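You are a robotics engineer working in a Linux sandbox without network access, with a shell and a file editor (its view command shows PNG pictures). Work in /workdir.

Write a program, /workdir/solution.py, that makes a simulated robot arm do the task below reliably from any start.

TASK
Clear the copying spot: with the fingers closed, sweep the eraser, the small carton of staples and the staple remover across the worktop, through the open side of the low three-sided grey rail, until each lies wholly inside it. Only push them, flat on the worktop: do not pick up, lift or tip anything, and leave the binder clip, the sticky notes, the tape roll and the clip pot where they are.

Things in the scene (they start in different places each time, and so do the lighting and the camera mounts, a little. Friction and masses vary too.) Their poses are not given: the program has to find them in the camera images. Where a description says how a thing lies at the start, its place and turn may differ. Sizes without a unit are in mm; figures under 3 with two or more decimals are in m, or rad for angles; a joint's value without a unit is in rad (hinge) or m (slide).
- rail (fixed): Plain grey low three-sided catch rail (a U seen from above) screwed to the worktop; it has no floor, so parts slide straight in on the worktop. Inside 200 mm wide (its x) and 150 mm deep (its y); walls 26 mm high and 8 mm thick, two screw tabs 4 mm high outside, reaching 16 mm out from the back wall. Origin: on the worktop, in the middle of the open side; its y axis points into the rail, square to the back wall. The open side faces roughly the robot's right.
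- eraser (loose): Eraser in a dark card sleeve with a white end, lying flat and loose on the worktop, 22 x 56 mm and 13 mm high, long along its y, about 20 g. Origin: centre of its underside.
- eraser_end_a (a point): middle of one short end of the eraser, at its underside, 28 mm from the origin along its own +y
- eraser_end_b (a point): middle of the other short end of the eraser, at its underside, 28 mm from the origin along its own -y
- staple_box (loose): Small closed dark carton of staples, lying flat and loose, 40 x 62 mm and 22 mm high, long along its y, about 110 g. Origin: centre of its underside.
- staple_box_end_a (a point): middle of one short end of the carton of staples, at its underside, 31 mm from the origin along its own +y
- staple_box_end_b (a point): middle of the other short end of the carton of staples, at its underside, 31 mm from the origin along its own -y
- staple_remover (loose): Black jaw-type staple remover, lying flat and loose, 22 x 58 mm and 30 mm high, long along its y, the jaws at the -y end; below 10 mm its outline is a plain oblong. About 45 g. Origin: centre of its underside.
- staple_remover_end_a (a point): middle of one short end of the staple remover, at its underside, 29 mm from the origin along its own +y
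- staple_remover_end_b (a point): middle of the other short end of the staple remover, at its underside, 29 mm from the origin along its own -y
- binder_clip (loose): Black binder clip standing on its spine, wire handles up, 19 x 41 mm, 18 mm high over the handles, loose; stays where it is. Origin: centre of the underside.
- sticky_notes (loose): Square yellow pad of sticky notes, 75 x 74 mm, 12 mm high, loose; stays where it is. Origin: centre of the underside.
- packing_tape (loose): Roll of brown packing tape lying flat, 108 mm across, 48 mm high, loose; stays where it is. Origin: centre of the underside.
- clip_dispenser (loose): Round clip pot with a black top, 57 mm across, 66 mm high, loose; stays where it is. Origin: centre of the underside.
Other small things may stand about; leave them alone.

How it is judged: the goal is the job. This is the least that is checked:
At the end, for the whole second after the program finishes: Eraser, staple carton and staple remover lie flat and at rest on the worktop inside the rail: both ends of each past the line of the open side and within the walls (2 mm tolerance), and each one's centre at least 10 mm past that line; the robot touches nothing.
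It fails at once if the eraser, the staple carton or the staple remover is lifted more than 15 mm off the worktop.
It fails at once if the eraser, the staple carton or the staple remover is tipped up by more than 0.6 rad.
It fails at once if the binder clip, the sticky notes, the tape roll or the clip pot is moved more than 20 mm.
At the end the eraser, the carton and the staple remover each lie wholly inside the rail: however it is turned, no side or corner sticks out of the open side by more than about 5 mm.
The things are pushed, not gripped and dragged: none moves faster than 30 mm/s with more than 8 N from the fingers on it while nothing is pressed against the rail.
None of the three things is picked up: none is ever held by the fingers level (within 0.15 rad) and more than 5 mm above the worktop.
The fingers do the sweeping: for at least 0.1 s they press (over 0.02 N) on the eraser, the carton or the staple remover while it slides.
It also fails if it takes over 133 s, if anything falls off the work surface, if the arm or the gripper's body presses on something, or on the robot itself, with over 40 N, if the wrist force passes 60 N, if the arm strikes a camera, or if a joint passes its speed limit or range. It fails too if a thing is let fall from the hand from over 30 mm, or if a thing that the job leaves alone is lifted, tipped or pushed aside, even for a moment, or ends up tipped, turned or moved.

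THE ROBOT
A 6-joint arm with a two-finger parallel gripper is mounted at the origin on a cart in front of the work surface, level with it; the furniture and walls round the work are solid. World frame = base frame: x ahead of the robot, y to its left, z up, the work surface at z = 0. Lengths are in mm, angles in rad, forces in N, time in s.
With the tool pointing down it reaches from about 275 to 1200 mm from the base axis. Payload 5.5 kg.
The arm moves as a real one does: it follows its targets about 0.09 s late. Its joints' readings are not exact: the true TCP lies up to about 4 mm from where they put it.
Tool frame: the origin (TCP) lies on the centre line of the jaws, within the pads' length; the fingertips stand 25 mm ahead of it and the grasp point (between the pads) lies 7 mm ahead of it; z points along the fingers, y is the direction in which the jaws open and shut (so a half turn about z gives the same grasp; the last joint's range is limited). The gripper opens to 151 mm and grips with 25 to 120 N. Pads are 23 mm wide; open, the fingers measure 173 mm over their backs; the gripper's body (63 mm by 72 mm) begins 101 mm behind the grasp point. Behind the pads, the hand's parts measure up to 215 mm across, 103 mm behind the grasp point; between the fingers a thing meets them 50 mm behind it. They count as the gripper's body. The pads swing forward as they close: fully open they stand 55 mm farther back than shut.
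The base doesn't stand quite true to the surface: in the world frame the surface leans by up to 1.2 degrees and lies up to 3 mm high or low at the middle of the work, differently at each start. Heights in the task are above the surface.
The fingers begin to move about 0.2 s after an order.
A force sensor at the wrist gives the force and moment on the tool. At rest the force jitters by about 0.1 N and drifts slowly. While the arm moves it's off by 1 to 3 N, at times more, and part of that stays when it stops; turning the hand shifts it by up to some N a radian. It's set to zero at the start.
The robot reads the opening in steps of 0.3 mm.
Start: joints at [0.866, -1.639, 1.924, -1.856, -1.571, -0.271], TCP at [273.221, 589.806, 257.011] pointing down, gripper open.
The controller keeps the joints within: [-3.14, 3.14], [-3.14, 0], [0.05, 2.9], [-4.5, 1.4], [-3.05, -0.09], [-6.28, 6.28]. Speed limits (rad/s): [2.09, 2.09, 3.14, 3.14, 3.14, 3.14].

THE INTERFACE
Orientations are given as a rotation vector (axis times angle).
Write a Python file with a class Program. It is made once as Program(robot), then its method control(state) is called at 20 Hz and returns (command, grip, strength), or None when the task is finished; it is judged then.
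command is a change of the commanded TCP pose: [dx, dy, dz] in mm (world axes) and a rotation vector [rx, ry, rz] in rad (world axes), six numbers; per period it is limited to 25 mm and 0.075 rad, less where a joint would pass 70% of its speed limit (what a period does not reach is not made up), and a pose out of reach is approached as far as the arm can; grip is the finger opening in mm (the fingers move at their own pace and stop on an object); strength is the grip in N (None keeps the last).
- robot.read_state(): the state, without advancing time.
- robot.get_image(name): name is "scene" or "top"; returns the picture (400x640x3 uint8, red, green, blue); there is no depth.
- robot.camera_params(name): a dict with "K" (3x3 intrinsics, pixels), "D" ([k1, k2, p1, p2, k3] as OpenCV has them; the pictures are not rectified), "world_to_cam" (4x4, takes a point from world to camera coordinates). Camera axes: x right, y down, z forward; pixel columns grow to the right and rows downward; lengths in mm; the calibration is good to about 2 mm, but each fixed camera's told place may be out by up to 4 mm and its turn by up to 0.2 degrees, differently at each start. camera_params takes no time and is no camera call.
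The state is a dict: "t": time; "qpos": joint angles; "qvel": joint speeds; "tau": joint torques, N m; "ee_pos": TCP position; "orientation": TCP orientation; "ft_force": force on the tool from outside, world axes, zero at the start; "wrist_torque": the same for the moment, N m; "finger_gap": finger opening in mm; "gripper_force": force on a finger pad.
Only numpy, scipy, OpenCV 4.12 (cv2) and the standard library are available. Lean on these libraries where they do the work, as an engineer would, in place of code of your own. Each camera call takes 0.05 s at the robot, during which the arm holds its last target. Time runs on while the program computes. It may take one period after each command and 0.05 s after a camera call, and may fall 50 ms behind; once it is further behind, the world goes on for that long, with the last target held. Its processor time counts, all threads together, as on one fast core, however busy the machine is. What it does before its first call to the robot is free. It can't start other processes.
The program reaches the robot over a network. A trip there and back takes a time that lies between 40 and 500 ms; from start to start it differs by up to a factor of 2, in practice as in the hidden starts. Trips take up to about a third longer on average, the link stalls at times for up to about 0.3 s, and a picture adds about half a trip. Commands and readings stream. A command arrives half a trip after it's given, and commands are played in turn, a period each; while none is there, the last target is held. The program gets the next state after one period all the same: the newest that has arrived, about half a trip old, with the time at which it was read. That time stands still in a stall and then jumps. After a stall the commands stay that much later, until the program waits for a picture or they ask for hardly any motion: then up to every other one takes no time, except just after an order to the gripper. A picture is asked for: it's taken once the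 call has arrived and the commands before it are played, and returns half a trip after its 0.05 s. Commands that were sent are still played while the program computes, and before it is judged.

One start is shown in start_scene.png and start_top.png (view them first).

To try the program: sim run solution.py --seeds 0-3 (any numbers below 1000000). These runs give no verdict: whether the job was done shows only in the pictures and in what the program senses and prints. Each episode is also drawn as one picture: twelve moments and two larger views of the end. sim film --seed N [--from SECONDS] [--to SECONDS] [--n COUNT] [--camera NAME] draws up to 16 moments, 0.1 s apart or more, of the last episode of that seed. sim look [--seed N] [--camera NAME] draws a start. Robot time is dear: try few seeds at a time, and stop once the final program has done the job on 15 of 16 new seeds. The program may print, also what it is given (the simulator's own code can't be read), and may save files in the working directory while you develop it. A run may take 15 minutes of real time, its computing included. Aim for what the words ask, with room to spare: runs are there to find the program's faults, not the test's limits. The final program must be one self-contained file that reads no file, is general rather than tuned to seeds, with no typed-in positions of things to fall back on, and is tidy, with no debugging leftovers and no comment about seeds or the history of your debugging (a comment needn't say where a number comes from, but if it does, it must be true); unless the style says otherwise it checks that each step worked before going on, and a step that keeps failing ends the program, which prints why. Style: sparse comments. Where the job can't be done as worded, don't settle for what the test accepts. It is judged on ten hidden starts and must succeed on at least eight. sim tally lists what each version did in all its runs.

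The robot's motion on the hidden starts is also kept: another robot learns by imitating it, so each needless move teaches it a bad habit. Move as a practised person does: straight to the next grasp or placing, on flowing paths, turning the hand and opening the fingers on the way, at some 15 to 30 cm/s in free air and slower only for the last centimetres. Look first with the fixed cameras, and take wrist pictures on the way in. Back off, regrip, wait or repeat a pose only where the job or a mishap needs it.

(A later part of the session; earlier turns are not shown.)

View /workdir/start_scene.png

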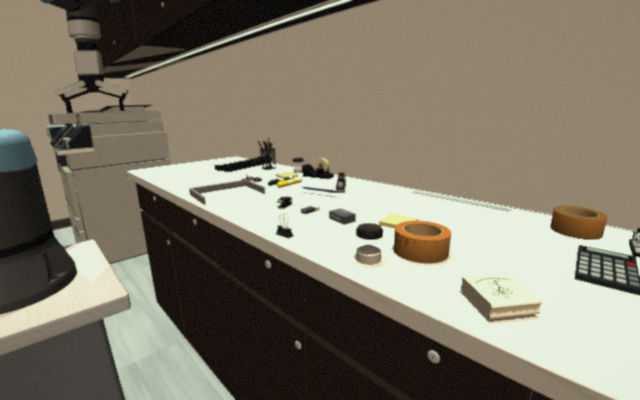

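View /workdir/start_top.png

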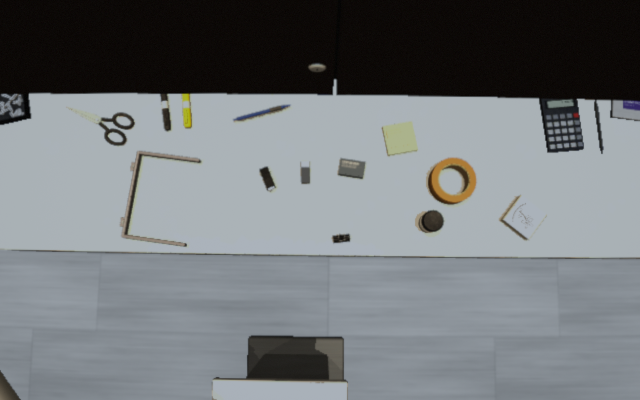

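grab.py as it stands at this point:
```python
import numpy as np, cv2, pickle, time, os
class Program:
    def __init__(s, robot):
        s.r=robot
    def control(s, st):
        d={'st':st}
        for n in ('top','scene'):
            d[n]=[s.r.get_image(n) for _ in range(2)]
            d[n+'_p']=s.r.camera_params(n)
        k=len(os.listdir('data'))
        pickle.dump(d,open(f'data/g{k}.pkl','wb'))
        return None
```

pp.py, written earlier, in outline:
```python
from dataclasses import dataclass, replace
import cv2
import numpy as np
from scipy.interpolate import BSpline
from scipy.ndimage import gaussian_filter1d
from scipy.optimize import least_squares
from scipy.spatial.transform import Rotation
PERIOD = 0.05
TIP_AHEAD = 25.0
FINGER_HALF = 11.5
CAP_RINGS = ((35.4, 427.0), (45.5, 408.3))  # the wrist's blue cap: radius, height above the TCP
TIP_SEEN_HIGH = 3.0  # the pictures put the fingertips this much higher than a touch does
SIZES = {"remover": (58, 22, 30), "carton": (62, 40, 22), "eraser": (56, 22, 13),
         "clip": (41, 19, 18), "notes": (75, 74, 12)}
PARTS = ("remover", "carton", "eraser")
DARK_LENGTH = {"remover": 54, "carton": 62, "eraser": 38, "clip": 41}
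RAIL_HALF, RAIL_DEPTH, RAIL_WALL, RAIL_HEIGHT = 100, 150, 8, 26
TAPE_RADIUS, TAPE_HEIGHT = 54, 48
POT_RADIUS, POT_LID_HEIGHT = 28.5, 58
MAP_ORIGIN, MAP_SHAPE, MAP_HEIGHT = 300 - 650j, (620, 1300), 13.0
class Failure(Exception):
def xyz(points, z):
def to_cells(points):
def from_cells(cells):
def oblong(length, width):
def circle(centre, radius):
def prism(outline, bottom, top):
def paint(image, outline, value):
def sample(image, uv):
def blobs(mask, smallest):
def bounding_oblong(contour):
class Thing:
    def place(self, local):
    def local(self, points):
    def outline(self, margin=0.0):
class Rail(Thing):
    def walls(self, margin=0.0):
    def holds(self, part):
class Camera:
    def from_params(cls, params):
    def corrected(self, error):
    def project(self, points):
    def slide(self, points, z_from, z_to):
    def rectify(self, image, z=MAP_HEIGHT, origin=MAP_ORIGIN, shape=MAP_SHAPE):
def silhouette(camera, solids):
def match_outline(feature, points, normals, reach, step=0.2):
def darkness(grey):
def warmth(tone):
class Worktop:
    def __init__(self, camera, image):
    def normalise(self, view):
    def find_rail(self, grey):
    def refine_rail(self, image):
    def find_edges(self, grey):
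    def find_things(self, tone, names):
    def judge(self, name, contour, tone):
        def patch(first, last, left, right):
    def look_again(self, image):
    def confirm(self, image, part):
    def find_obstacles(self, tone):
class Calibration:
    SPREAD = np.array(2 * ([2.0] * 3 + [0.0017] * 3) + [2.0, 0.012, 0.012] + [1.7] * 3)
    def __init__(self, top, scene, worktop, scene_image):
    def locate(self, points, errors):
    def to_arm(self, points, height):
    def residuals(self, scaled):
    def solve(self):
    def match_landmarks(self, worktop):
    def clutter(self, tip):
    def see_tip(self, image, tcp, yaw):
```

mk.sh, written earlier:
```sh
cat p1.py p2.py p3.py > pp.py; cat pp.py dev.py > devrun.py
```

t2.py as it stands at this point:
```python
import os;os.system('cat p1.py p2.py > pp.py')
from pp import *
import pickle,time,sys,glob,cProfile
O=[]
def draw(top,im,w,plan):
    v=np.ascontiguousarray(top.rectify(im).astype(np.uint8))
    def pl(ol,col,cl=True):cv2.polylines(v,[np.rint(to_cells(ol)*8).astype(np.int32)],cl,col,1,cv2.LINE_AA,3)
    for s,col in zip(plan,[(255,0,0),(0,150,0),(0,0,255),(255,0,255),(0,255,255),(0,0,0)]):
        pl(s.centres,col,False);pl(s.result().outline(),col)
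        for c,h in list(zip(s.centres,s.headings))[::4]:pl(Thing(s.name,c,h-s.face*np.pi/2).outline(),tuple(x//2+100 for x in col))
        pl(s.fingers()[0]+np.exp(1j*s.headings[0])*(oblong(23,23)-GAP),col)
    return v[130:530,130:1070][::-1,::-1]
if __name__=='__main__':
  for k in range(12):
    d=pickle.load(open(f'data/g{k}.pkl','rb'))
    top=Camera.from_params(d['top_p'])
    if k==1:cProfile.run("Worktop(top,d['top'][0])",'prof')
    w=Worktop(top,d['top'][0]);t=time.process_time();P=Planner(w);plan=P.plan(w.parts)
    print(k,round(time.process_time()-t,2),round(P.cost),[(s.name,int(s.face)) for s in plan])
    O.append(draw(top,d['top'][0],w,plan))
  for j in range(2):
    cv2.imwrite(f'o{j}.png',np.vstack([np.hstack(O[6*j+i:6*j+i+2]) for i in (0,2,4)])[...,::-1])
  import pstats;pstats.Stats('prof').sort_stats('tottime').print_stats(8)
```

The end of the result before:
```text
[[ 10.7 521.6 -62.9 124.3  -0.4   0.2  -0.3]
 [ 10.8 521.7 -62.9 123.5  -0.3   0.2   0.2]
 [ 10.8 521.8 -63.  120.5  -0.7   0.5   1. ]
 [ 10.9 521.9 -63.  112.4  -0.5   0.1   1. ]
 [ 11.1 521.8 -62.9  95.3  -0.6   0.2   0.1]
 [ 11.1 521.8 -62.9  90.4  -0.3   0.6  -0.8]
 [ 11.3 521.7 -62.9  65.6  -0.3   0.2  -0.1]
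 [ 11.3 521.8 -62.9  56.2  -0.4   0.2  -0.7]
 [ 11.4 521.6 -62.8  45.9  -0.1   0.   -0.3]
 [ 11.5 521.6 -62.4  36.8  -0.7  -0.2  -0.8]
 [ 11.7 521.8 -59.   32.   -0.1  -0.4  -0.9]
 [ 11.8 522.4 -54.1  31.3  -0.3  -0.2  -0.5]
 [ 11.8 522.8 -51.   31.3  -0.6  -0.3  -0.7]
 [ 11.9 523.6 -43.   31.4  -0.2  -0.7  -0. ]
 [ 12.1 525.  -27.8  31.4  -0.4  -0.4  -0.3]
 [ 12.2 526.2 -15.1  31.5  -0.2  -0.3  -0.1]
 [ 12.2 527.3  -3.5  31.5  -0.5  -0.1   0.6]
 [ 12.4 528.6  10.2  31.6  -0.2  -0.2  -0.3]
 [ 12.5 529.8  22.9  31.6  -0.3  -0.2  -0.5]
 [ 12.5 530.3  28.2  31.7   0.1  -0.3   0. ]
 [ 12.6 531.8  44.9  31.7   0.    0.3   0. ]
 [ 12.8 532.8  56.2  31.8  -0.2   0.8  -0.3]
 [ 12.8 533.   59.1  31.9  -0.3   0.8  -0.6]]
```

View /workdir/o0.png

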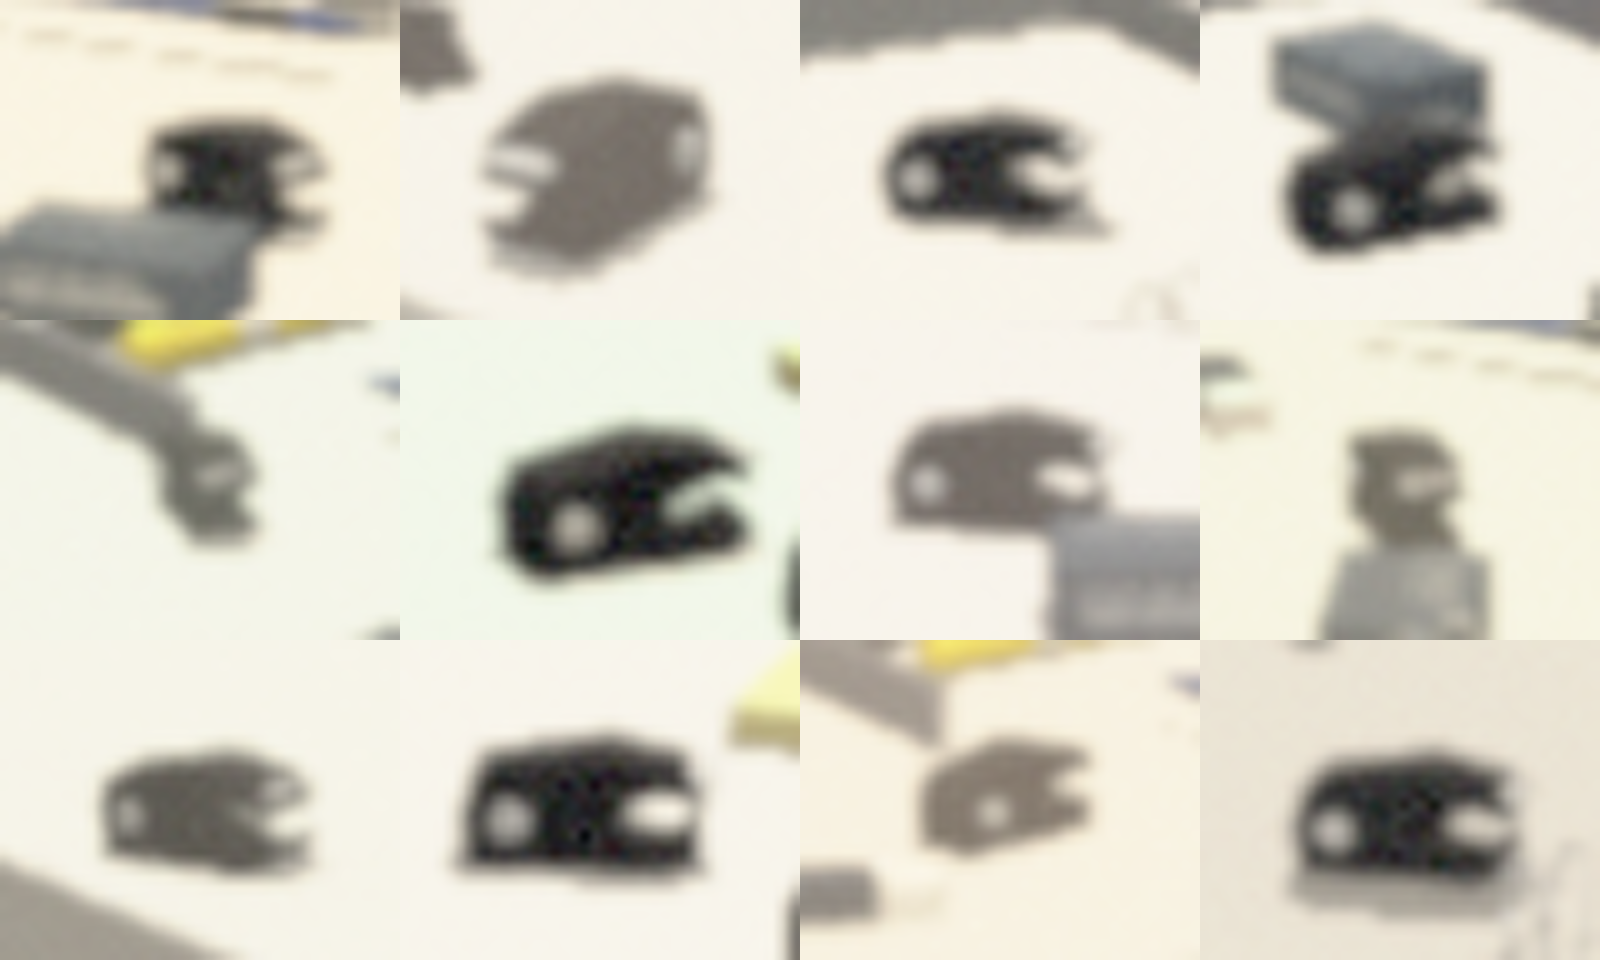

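```bash
cd /workdir; cat > exp2.py <<'E'

_Base=Program
class Program(_Base):
    def run(s):
        orig=Planner.plan
        def plan(p,parts):
            st=orig(p,parts);r=st[-1];assert r.name=='remover'
            k=np.argmin(abs(r.centres.imag+50));st[-1]=Stroke(r.name,r.face,r.centres[:k],r.headings[:k]);return st
        Planner.plan=plan
        g=super().run();n=0
        s.tr=False
        for c in g:
            if s.tr:break
            yield c
    def all_three(s,parts):
        return parts
    def withdraw(s):
        yield from super().withdraw()
        ang=s.parts['remover'].angle;print('start',s.parts['remover'])
        def look(ang):
            p=s.worktop.look_again(s.robot.get_image('top'))['remover'];k=round((ang-p.angle)/np.pi)
            return Thing('remover',p.centre,p.angle+k*np.pi),k%2
        p,fl=look(ang);mid=p.centre
        for yf,off,h in [(0,3,8),(0,3,4.5),(0,-6,8),(0,6,4.5),(0,-9,4.5),(1,3,8),(1,6,4.5),(1,-9,4.5),(0,0,8),(0,9,4.5),(1,9,4.5)]:
            face=min((1,3),key=lambda f:abs(p.centre+70*np.exp(1j*(p.angle+f*np.pi/2))-mid-20j));hd=p.angle+face*np.pi/2
            st=Stroke('remover',face,p.place(off)+np.exp(1j*hd)*np.arange(0,85,14),np.full(7,hd))
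            TIP_HEIGHT['remover']=h
            yaws=s.choose_yaws(Stroke('remover',face,st.centres,st.headings+yf*np.pi/2))
            yield from s.fly(np.r_[s.tcp(s.set_down(st),45)[0],yaws[0]])
            yield from s.push(st,yaws)
            yield from super().withdraw()
            q,fl=look(p.angle)
            print('t',round(s.state['t']),'yface',yf,'off',off,'h',h,'face',face,'jaws lead deg %.1f'%(np.degrees(q.angle-p.angle)*(1 if face==1 else -1)),np.round(p.local(q.centre),1),'flip',fl,np.round(q.centre));p=q
            if s.state['t']>120:break
        s.tr=True;yield np.zeros(6)
E
cat pp.py exp2.py > e2run.py; sim run e2run.py --seeds 5
```

```text
seed 5: stopped at 0.00 s: the program stopped with an error, or used up its computing time (0.0 s)
  peaks (forces smoothed over 0.04 s; joint_speed as a share of its limit): {'wrist_N': 0.0, 'joint_speed': 0.0}
  printed:
    Traceback (most recent call last):
      File "/workdir/e2run.py", line 638, in <module>
        _Base=Program
              ^^^^^^^
    NameError: name 'Program' is not defined
1 run
```

```bash
cd /workdir; sed -i "s/os.system('cat p1.py p2.py > pp.py')/os.system('sh mk.sh')/" t2.py; sh mk.sh; cat pp.py exp2.py > e2run.py; sim run e2run.py --seeds 5
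```

```text
seed 5: ran (86.08 s, 2.26 s of it while the program computed)
  peaks (forces smoothed over 0.04 s; joint_speed as a share of its limit): {'wrist_N': 4.18, 'joint_speed': 0.45}
  printed:
    start Thing(name='remover', centre=np.complex128(605.1420402240703-61.06913456769865j), angle=np.float64(3.104965427720865))
    t 28 yface 0 off 3 h 8 face 3 jaws lead deg 0.5 (-0.1-85.4j) flip 0 (611+27j)
    t 34 yface 0 off 3 h 4.5 face 1 jaws lead deg 1.6 (-2.7+82.7j) flip 1 (608-56j)
    t 39 yface 0 off -6 h 8 face 3 jaws lead deg -81.6 (17.5-61.5j) flip 1 (593+6j)
    t 45 yface 0 off 6 h 4.5 face 1 jaws lead deg -0.3 (0.1+84.1j) flip 1 (676-9j)
    t 51 yface 0 off -9 h 4.5 face 3 jaws lead deg -82.2 (15-49.7j) flip 1 (624-15j)
    t 56 yface 1 off 3 h 8 face 3 jaws lead deg 0.0 (1.1-81.1j) flip 1 (599-92j)
    t 62 yface 1 off 6 h 4.5 face 1 jaws lead deg 0.0 (-1.3+83.8j) flip 1 (625-12j)
    t 68 yface 1 off -9 h 4.5 face 3 jaws lead deg -83.1 (16.5-47.6j) flip 0 (625-63j)
    t 73 yface 0 off 0 h 8 face 1 jaws lead deg -1.2 (0.3+84.6j) flip 0 (549-26j)
    t 78 yface 0 off 9 h 4.5 face 3 jaws lead deg 0.0 (-2.2-84j) flip 1 (623-66j)
    t 84 yface 1 off 9 h 4.5 face 1 jaws lead deg -0.0 (2.4+83.1j) flip 0 (550-26j)
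    done: all three parts lie inside the rail
seed 5 drawn, picture: /workdir/pics/film_22_5.png
1 run
```

```bash
cd /workdir; cat > exp2.py <<'E'

import pickle
_Base=Program
class Program(_Base):
    def run(s):
        tool_x = Rotation.from_rotvec(s.state["orientation"]).apply((1, 0, 0))
        s.home_yaw = np.arctan2(tool_x[1], tool_x[0]); s.pose = np.r_[s.state["ee_pos"], s.home_yaw]
        top, scene = (Camera.from_params(s.robot.camera_params(name)) for name in ("top", "scene"))
        s.worktop = Worktop(top, s.robot.get_image("top")); s.parts=s.worktop.parts
        s.calibration = Calibration(top, scene, s.worktop, s.robot.get_image("scene")); s.planner = Planner(s.worktop)
        ims=[]
        def look(n,ang):
            im=s.robot.get_image('top');p=s.worktop.look_again(im)[n];k=round((ang-p.angle)/np.pi)
            q=Thing(n,p.centre,p.angle+k*np.pi);ims.append((im,n,q.centre,q.angle));pickle.dump((ims,s.robot.camera_params('top')),open('e2.pkl','wb'))
            return q,k%2
        for n,trials in (('carton',[(7,8),(-7,8)]),('eraser',[(7,6),(-7,6)]),('remover',[(-11,5),(-14,5),(-3,5),(-1,5),(-17,5),(1,5)])):
          p=s.parts[n];print(p)
          if n=='remover':
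              p=Thing(n,p.centre,p.angle+np.pi*(np.sin(p.angle)>0))
          mid=p.centre+{'carton':40j,'eraser':30j,'remover':30+30j}[n]
          for off,h in trials:
            face=min((1,3),key=lambda f:abs(p.centre+56*np.exp(1j*(p.angle+f*np.pi/2))-mid));hd=p.angle+face*np.pi/2
            st=Stroke(n,face,p.place(off)+np.exp(1j*hd)*np.arange(0,57,14),np.full(5,hd))
            TIP_HEIGHT[n]=h
            yaws=s.choose_yaws(st)
            yield from s.fly(np.r_[s.tcp(s.set_down(st),45)[0],yaws[0]])
            if len(s.calibration.tips)<1:s.check(st,None)
            yield from s.push(st,yaws)
            yield from s.withdraw()
            q,fl=look(n,p.angle)
            print('t',round(s.state['t']),n,'off',off,'face',face,'+end leads deg %.1f'%(np.degrees(q.angle-p.angle)*(1 if face==1 else -1)),np.round(p.local(q.centre),1),'flip',fl,np.round(q.centre));p=q
E
cat pp.py exp2.py > e2run.py; sim run e2run.py --seeds 9; sed -i 's/range(2)/range(1)/; s/k=len(os.listdir(.data.))/k="x%.0f"%abs(d["top_p"]["world_to_cam"][0,3]*1000)/' grab.py; sim run grab.py --seeds 100-127 | tail -1; ls data | wc -l
```

```bash
cd /workdir; cat > t6.py <<'E'
from pp import *
import pickle,glob
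np.set_printoptions(suppress=True,precision=2,linewidth=200)
o=[]
for i,f in enumerate(sorted(glob.glob('data/*.pkl'))):
    d=pickle.load(open(f,'rb'));top,sc=Camera.from_params(d['top_p']),Camera.from_params(d['scene_p'])
    w=Worktop(top,d['top'][0]);p=w.parts['remover']
    if len(w.parts)<3 or not w.clip or not w.notes or not w.tape: print('MISSING',f,w.parts.keys(),w.clip,w.notes,w.tape)
    g=p.place(np.add.outer(1j*np.arange(-22,22,.4),np.arange(-45,45,.4)))
    a=sample(d['top'][0],top.project(xyz(g,22)).reshape(*g.shape,2))
    b=sample(d['scene'][0],sc.project(xyz(p.centre,15))[0]+np.stack(np.meshgrid(np.linspace(-20,20,225),np.linspace(-10,10,110)),-1))
    t=np.vstack([a,b]).copy();cv2.putText(t,'%d %.1f'%(i,p.angle%(2*np.pi)),(2,14),0,.5,(255,0,0));o.append(t)
o+=[o[0]*0]*(-len(o)%8)
cv2.imwrite('o0.png',np.vstack([np.hstack(o[i:i+8]) for i in range(0,len(o),8)])[...,::-1])
E
python3 t6.py
```

View /workdir/o0.png

```text
seed 9: stopped at 22.37 s: the force at the wrist passed 60 N (22.37 s, 1.1 s of it while the program computed)
  peaks (forces smoothed over 0.04 s; joint_speed as a share of its limit): {'wrist_N': 64.2, 'joint_speed': 0.31}
  printed:
    Thing(name='carton', centre=np.complex128(587.6175276157318+37.50324882927549j), angle=np.float64(0.2110924772818186))
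    t 9 carton off 7 face 1 +end leads deg 0.1 (-0.2+56.9j) flip 0 (576+93j)
    t 14 carton off -7 face 3 +end leads deg -1.8 (0.6-55.9j) flip 0 (588+39j)
    Thing(name='eraser', centre=np.complex128(606.6191733353513-74.9610537386553j), angle=np.float64(6.118036379620877))
    t 19 eraser off 7 face 1 +end leads deg -0.0 (-0.4+56.9j) flip 0 (616-19j)
seed 9 drawn, picture: /workdir/pics/film_23_9.png
1 run
28 run
40
```

```text
MISSING data/gx87261.pkl dict_keys(['remover', 'carton', 'eraser']) Thing(name='clip', centre=np.complex128(491.75212278187473-174.03358194504537j), angle=np.float64(1.3654006970726529)) Thing(name='notes', centre=np.complex128(759.2868613940796-195.03455228550462j), angle=np.float64(0.44441875336668674)) None
```

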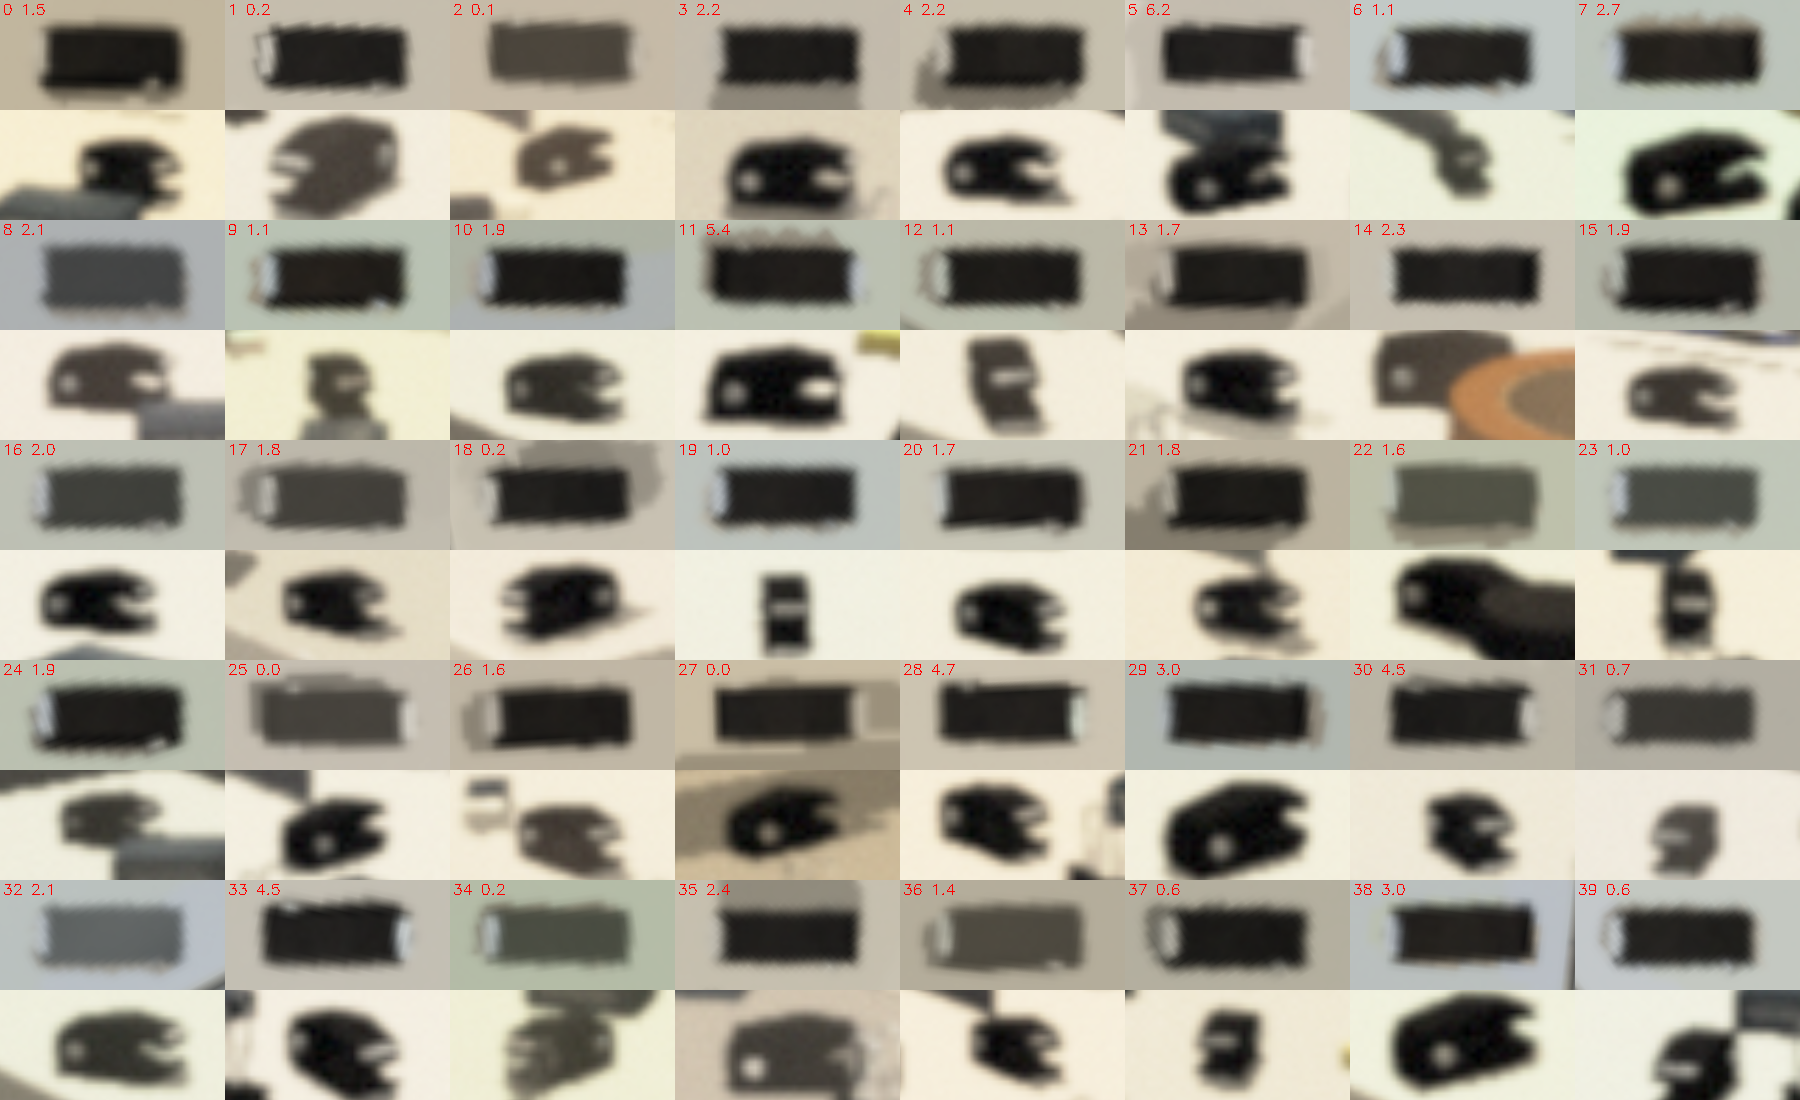

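```bash
cd /workdir; cat > t7.py <<'E'
from pp import *
import pickle,glob
np.set_printoptions(suppress=True,precision=2,linewidth=200)
R=[];E=[]
orig=Worktop.judge
for i,f in enumerate(sorted(glob.glob('data/*.pkl'))):
    d=pickle.load(open(f,'rb'));top=Camera.from_params(d['top_p']);C={}
    def j(s,name,contour,tone):
        m,t=orig(s,name,contour,tone)
        if m<C.get(name,(99,))[0]:C[name]=(m,contour,tone,getattr(s,'contrast',0))
        return m,t
    Worktop.judge=j
    w=Worktop(top,d['top'][0]);m,contour,tone,_=C['remover']
    c,a,L,W=bounding_oblong(contour)
    if np.cos(a+1.4)<0:a+=np.pi
    def P(s,x0,x1,ys): return sample(tone,to_cells(c+np.exp(1j*a)*np.add.outer(s*(L/2+np.arange(x0,x1+1)),1j*np.array(ys))))
    mid=[-4,-2,0,2,4];F=[]
    for s in(1,-1):
        F.append([P(s,-2,6,mid)[...,2].mean(1).max(),P(s,0,4,mid)[...,2].mean(),P(s,-2,3,mid).mean()-P(s,-2,3,[-10,-9,9,10]).mean(),
          P(s,1,4,mid).mean()-P(s,7,9,mid).mean(),(lambda x:x[...,2].mean()-x[...,0].mean())(P(s,0,4,mid))])
    R.append(np.subtract(*F));print(i,round(L,1),round(W,1),R[-1],'eraser',np.sort(C['eraser'][3])[::-1],round(np.cos(w.parts['eraser'].angle+1.5),1),{n:[float(x[0]) for x in m] for n,m in w.misfits.items()})
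R=np.array(R);print(R.min(0),R.mean(0)/R.std(0))
E
python3 t7.py
python3 - <<'E'
import pickle,cv2
from pp import *
d=pickle.load(open('/workdir/data/gx87261.pkl','rb'));cv2.imwrite('/workdir/o0.png',cv2.resize(np.vstack([d['top'][0][60:280],d['scene'][0][120:340]]),None,fx=2.5,fy=2.5)[...,::-1])
E
```

View /workdir/o0.png

```text
0 54.3 25.6 [0.01 0.2  0.26 0.16 0.04] eraser [ 0.05 -0.  ] 0.9 {'remover': [2.8, 9.4], 'carton': [1.8, 14.1], 'eraser': [2.2, 12.1], 'clip': [2.6, 11.1]}
1 54.8 24.0 [0.   0.17 0.33 0.11 0.04] eraser [ 0.08 -0.01] 0.8 {'remover': [2.6, 9.0], 'carton': [1.7], 'eraser': [2.4, 12.2], 'clip': [2.5]}
2 56.7 24.4 [0.   0.05 0.13 0.03 0.04] eraser [ 0.06 -0.  ] 0.6 {'remover': [3.1, 9.5], 'carton': [1.7, 14.9], 'eraser': [1.8, 11.6], 'clip': [3.4, 9.2]}
3 55.2 24.0 [-0.01  0.11  0.16  0.06  0.03] eraser [ 0.03 -0.  ] 0.5 {'remover': [2.0, 7.2], 'carton': [1.7, 14.8], 'eraser': [2.9, 11.6], 'clip': [2.4, 10.7]}
4 54.2 24.4 [-0.08  0.2   0.3   0.29  0.03] eraser [ 0.03 -0.01] 0.1 {'remover': [3.2, 10.1], 'carton': [3.2], 'eraser': [4.5, 12.9], 'clip': [3.6]}
5 55.3 22.9 [0.1  0.2  0.31 0.14 0.05] eraser [ 0.11 -0.  ] 0.7 {'remover': [2.1, 7.8], 'carton': [1.1, 14.8], 'eraser': [1.5, 9.4], 'clip': [1.8, 14.4]}
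6 57.5 24.3 [-0.07 -0.07  0.11 -0.08 -0.06] eraser [ 0.01 -0.  ] 0.3 {'remover': [3.3, 9.3], 'carton': [1.6, 18.2], 'eraser': [3.8, 11.5], 'clip': [2.0, 13.8]}
7 55.8 22.4 [0.04 0.11 0.16 0.05 0.11] eraser [ 0.03 -0.  ] 0.1 {'remover': [3.1, 10.0], 'carton': [0.8, 14.7], 'eraser': [2.2, 12.4], 'clip': [2.9]}
8 55.0 24.9 [0.01 0.11 0.13 0.08 0.04] eraser [ 0. -0.] 1.0 {'remover': [1.7, 9.1], 'carton': [1.4, 14.8], 'eraser': [3.9, 7.6], 'clip': [1.9]}
9 55.9 25.0 [-0.    0.08  0.27  0.03  0.02] eraser [ 0.02 -0.  ] 0.9 {'remover': [2.3, 8.8], 'carton': [1.5, 14.5], 'eraser': [2.0, 10.8], 'clip': [2.4, 13.5]}
10 54.9 22.9 [-0.05  0.13  0.3   0.13  0.  ] eraser [ 0.02 -0.01] 0.5 {'remover': [2.3, 9.1], 'carton': [1.2, 14.2], 'eraser': [1.6, 11.4], 'clip': [3.0]}
11 57.0 23.9 [0.08 0.2  0.15 0.13 0.13] eraser [ 0.03 -0.01] 0.2 {'remover': [2.6, 9.6], 'carton': [2.5, 14.2], 'eraser': [3.1, 10.6], 'clip': [1.9, 9.4]}
12 53.2 22.5 [-0.01  0.14  0.3   0.3   0.06] eraser [ 0.03 -0.01] 0.4 {'remover': [1.8, 8.9], 'carton': [1.9, 18.2], 'eraser': [1.5, 11.5], 'clip': [2.6]}
13 53.9 23.9 [-0.01  0.21  0.3   0.28  0.03] eraser [ 0.06 -0.02] 0.5 {'remover': [2.9, 9.3], 'carton': [1.9, 16.1], 'eraser': [2.4, 5.4], 'clip': [8.2, 10.8]}
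14 57.7 21.6 [0.03 0.05 0.11 0.03 0.05] eraser [ 0.06 -0.  ] 1.0 {'remover': [2.8, 9.0], 'carton': [1.7, 14.2], 'eraser': [1.6, 9.6], 'clip': [2.3, 8.7]}
15 55.6 25.5 [-0.06  0.16  0.21  0.16  0.06] eraser [ 0.02 -0.  ] 0.0 {'remover': [4.4, 8.6], 'carton': [1.2], 'eraser': [1.9, 10.1], 'clip': [2.7, 14.3]}
16 54.2 23.3 [-0.    0.16  0.2   0.1   0.06] eraser [ 0.02 -0.  ] 0.3 {'remover': [3.3, 9.1], 'carton': [1.5], 'eraser': [1.9, 9.4], 'clip': [2.3, 13.2]}
17 54.8 24.3 [-0.05  0.09  0.33  0.3   0.03] eraser [ 0.04 -0.  ] 0.8 {'remover': [3.2, 8.9], 'carton': [2.4], 'eraser': [2.3, 11.2], 'clip': [2.8, 13.2]}
18 55.5 23.5 [0.2  0.27 0.28 0.06 0.05] eraser [ 0.08 -0.01] 0.4 {'remover': [2.8, 7.4], 'carton': [1.5], 'eraser': [3.5, 9.7], 'clip': [2.3, 7.5]}
19 54.3 23.2 [-0.02  0.16  0.31  0.1   0.02] eraser [ 0.01 -0.01] 1.0 {'remover': [2.6, 8.8], 'carton': [1.4, 13.7], 'eraser': [5.0, 12.3], 'clip': [3.0, 15.4]}
20 54.7 23.1 [0.03 0.22 0.3  0.17 0.08] eraser [ 0.02 -0.01] 0.7 {'remover': [4.1, 8.6], 'carton': [1.7, 14.4], 'eraser': [3.4, 13.4], 'clip': [4.2, 13.0]}
21 54.7 24.7 [-0.1   0.12  0.26  0.25  0.04] eraser [ 0.19 -0.  ] 0.9 {'remover': [3.2, 7.9], 'carton': [1.6, 16.1], 'eraser': [2.3, 11.4], 'clip': [3.0, 15.0]}
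22 55.8 24.8 [0.01 0.18 0.21 0.14 0.06] eraser [ 0.04 -0.01] 0.1 {'remover': [2.5, 9.9], 'carton': [2.2], 'eraser': [2.6, 8.6], 'clip': [2.3, 7.0]}
23 55.8 23.2 [0.03 0.18 0.24 0.1  0.04] eraser [ 0.03 -0.  ] 1.0 {'remover': [2.8, 9.5], 'carton': [1.8, 15.0], 'eraser': [2.9, 11.1], 'clip': [2.4, 15.4]}
24 55.2 24.6 [0.02 0.2  0.28 0.11 0.06] eraser [ 0.03 -0.01] 0.9 {'remover': [3.2, 7.2], 'carton': [2.5, 14.6], 'eraser': [2.1, 11.9], 'clip': [2.6]}
25 57.0 24.0 [0.11 0.26 0.16 0.25 0.04] eraser [ 0.06 -0.  ] 1.0 {'remover': [3.5, 7.3], 'carton': [1.3], 'eraser': [2.4, 10.6], 'clip': [2.4]}
26 55.0 23.7 [-0.06  0.11  0.32  0.29  0.03] eraser [ 0.04 -0.  ] 0.8 {'remover': [3.3, 8.5], 'carton': [1.5], 'eraser': [3.0, 12.6], 'clip': [3.3, 13.8]}
27 55.0 23.0 [-0.06  0.12  0.23  0.27  0.04] eraser [ 0.04 -0.01] 0.0 {'remover': [2.6, 7.7], 'carton': [1.1, 17.7], 'eraser': [1.5, 10.2], 'clip': [2.8, 13.2]}
28 54.0 22.5 [0.06 0.28 0.33 0.19 0.09] eraser [ 0.06 -0.  ] 1.0 {'remover': [2.3, 10.0], 'carton': [1.5, 13.6], 'eraser': [2.4, 11.3], 'clip': [2.5]}
29 57.0 24.1 [0.13 0.23 0.14 0.15 0.13] eraser [ 0.02 -0.01] 0.1 {'remover': [2.1, 9.4], 'carton': [1.0, 18.1], 'eraser': [2.8, 10.5], 'clip': [2.1, 11.2]}
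30 55.0 24.1 [0.06 0.23 0.34 0.15 0.05] eraser [ 0.09 -0.  ] 1.0 {'remover': [3.3, 9.8], 'carton': [2.0, 14.2], 'eraser': [2.4, 9.0], 'clip': [2.5, 10.3]}
31 55.2 22.7 [0.   0.16 0.34 0.11 0.04] eraser [ 0.07 -0.  ] 0.7 {'remover': [4.2, 8.7], 'carton': [1.5], 'eraser': [1.7, 9.2], 'clip': [2.7, 14.8]}
32 54.6 22.1 [-0.05  0.09  0.2   0.09 -0.02] eraser [ 0.02 -0.  ] 0.8 {'remover': [3.3, 9.2], 'carton': [1.6, 18.3], 'eraser': [3.6, 10.3], 'clip': [2.6, 13.8]}
33 54.8 24.5 [0.07 0.26 0.29 0.18 0.1 ] eraser [ 0.08 -0.  ] -0.2 {'remover': [2.8, 9.6], 'carton': [2.3], 'eraser': [2.5, 12.5], 'clip': [2.9, 14.3]}
34 54.5 22.7 [-0.03 -0.14 -0.3  -0.13 -0.07] eraser [ 0.02 -0.  ] 0.7 {'remover': [4.3, 9.5], 'carton': [1.6], 'eraser': [1.9, 9.3], 'clip': [3.1]}
35 54.9 21.2 [0.01 0.12 0.16 0.08 0.04] eraser [ 0.04 -0.09] 0.9 {'remover': [1.6, 7.3], 'carton': [1.5, 14.6], 'eraser': [3.2, 11.3], 'clip': [3.3, 13.5]}
36 55.2 24.8 [-0.01  0.09  0.19  0.15  0.04] eraser [ 0.05 -0.  ] 0.0 {'remover': [3.3, 8.7], 'carton': [1.9], 'eraser': [2.2, 9.9], 'clip': [2.7, 7.0]}
37 58.3 25.2 [-0.06 -0.13  0.15 -0.14  0.02] eraser [ 0.06 -0.01] 0.5 {'remover': [3.6, 9.9], 'carton': [3.6], 'eraser': [1.9, 12.4], 'clip': [3.0, 9.2]}
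38 55.7 22.8 [-0.05  0.12  0.22  0.1   0.05] eraser [ 0.01 -0.  ] 1.0 {'remover': [2.1, 8.3], 'carton': [1.4, 18.0], 'eraser': [3.0, 10.1], 'clip': [2.9, 13.5]}
39 53.4 22.5 [-0.01  0.16  0.3   0.17  0.09] eraser [ 0.   -0.01] 0.8 {'remover': [2.6, 9.2], 'carton': [1.7, 16.1], 'eraser': [4.1, 11.6], 'clip': [2.5, 13.8]}
[-0.1  -0.14 -0.3  -0.14 -0.07] [0.08 1.5  2.02 1.23 1.13]
```

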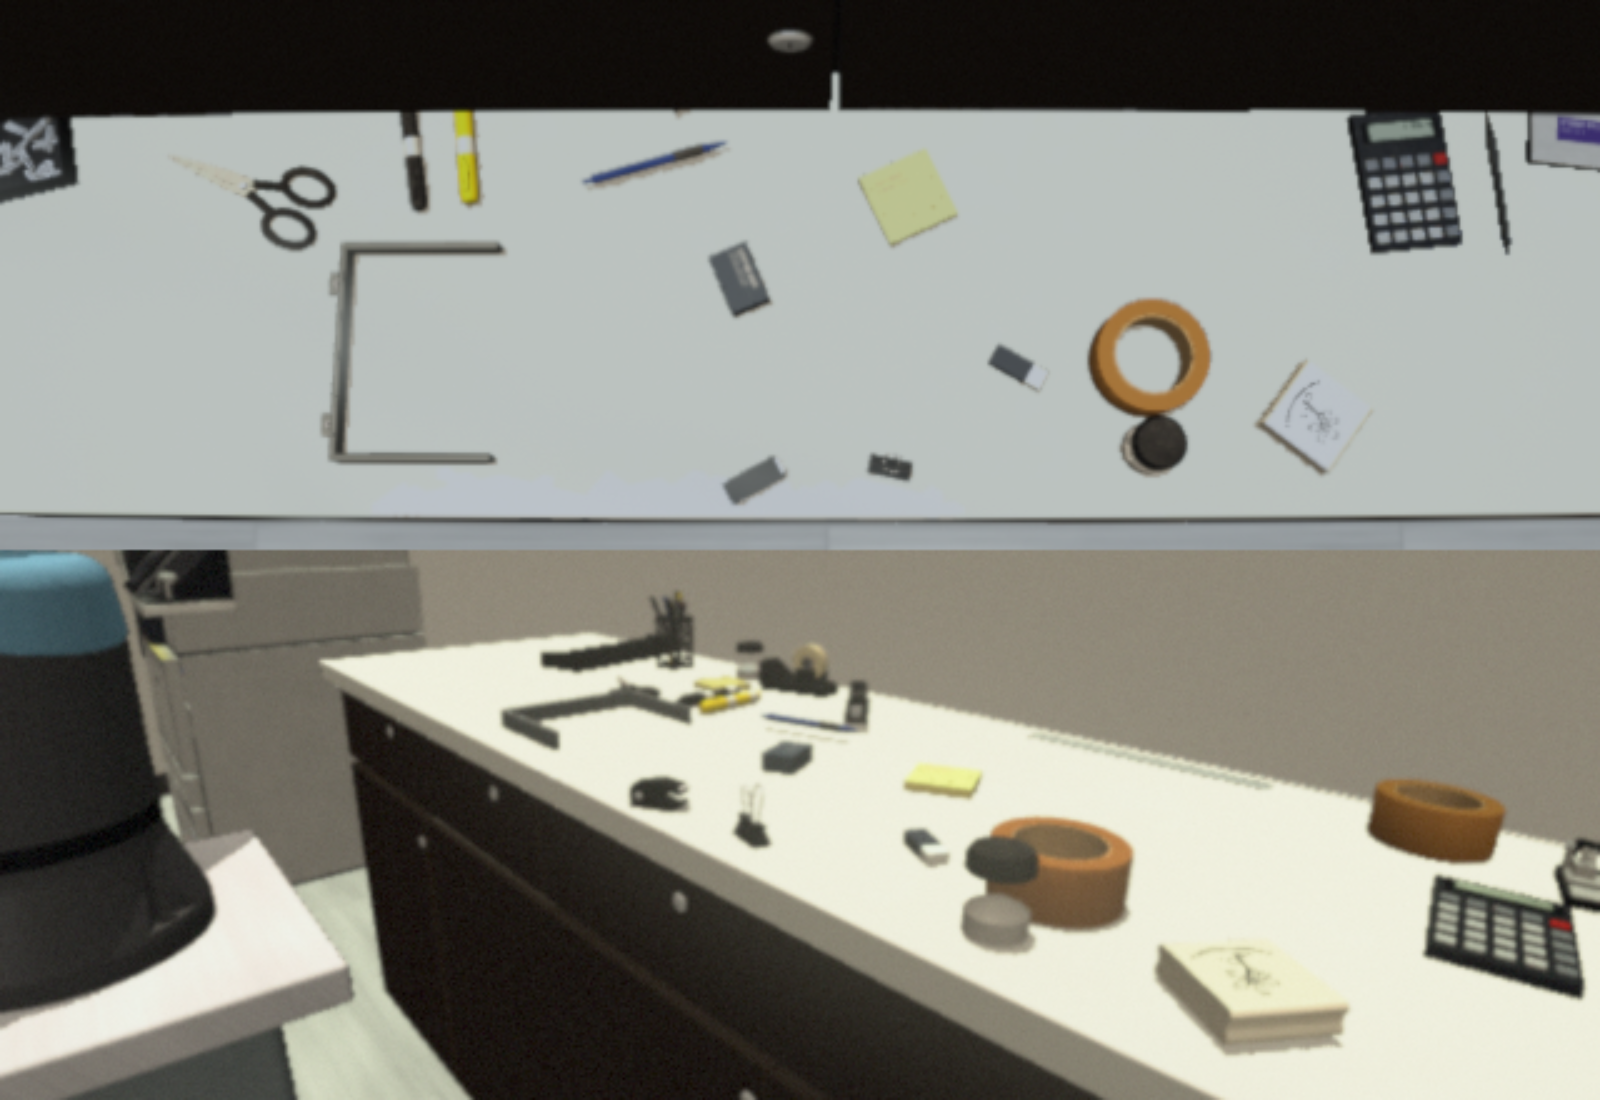

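```bash
cd /workdir; cat > t6.py <<'E'
from pp import *
import pickle,glob
np.set_printoptions(suppress=True,precision=2,linewidth=200)
o=[]
for i,f in enumerate(sorted(glob.glob('data/*.pkl'))):
    d=pickle.load(open(f,'rb'));top,sc=Camera.from_params(d['top_p']),Camera.from_params(d['scene_p'])
    w=Worktop(top,d['top'][0]);T=[]
    for p in (w.parts['eraser'],w.clip):
        g=p.place(np.add.outer(1j*np.arange(-22,22,.4),np.arange(-45,45,.4)))
        a=sample(d['top'][0],top.project(xyz(g,10)).reshape(*g.shape,2));T.append(a)
    t=np.vstack(T).copy();cv2.putText(t,'%d'%i,(2,14),0,.5,(255,0,0));o.append(t)
o+=[o[0]*0]*(-len(o)%8)
cv2.imwrite('o0.png',np.vstack([np.hstack(o[i:i+8]) for i in range(0,len(o),8)])[...,::-1])
E
python3 t6.py
```

View /workdir/o0.png

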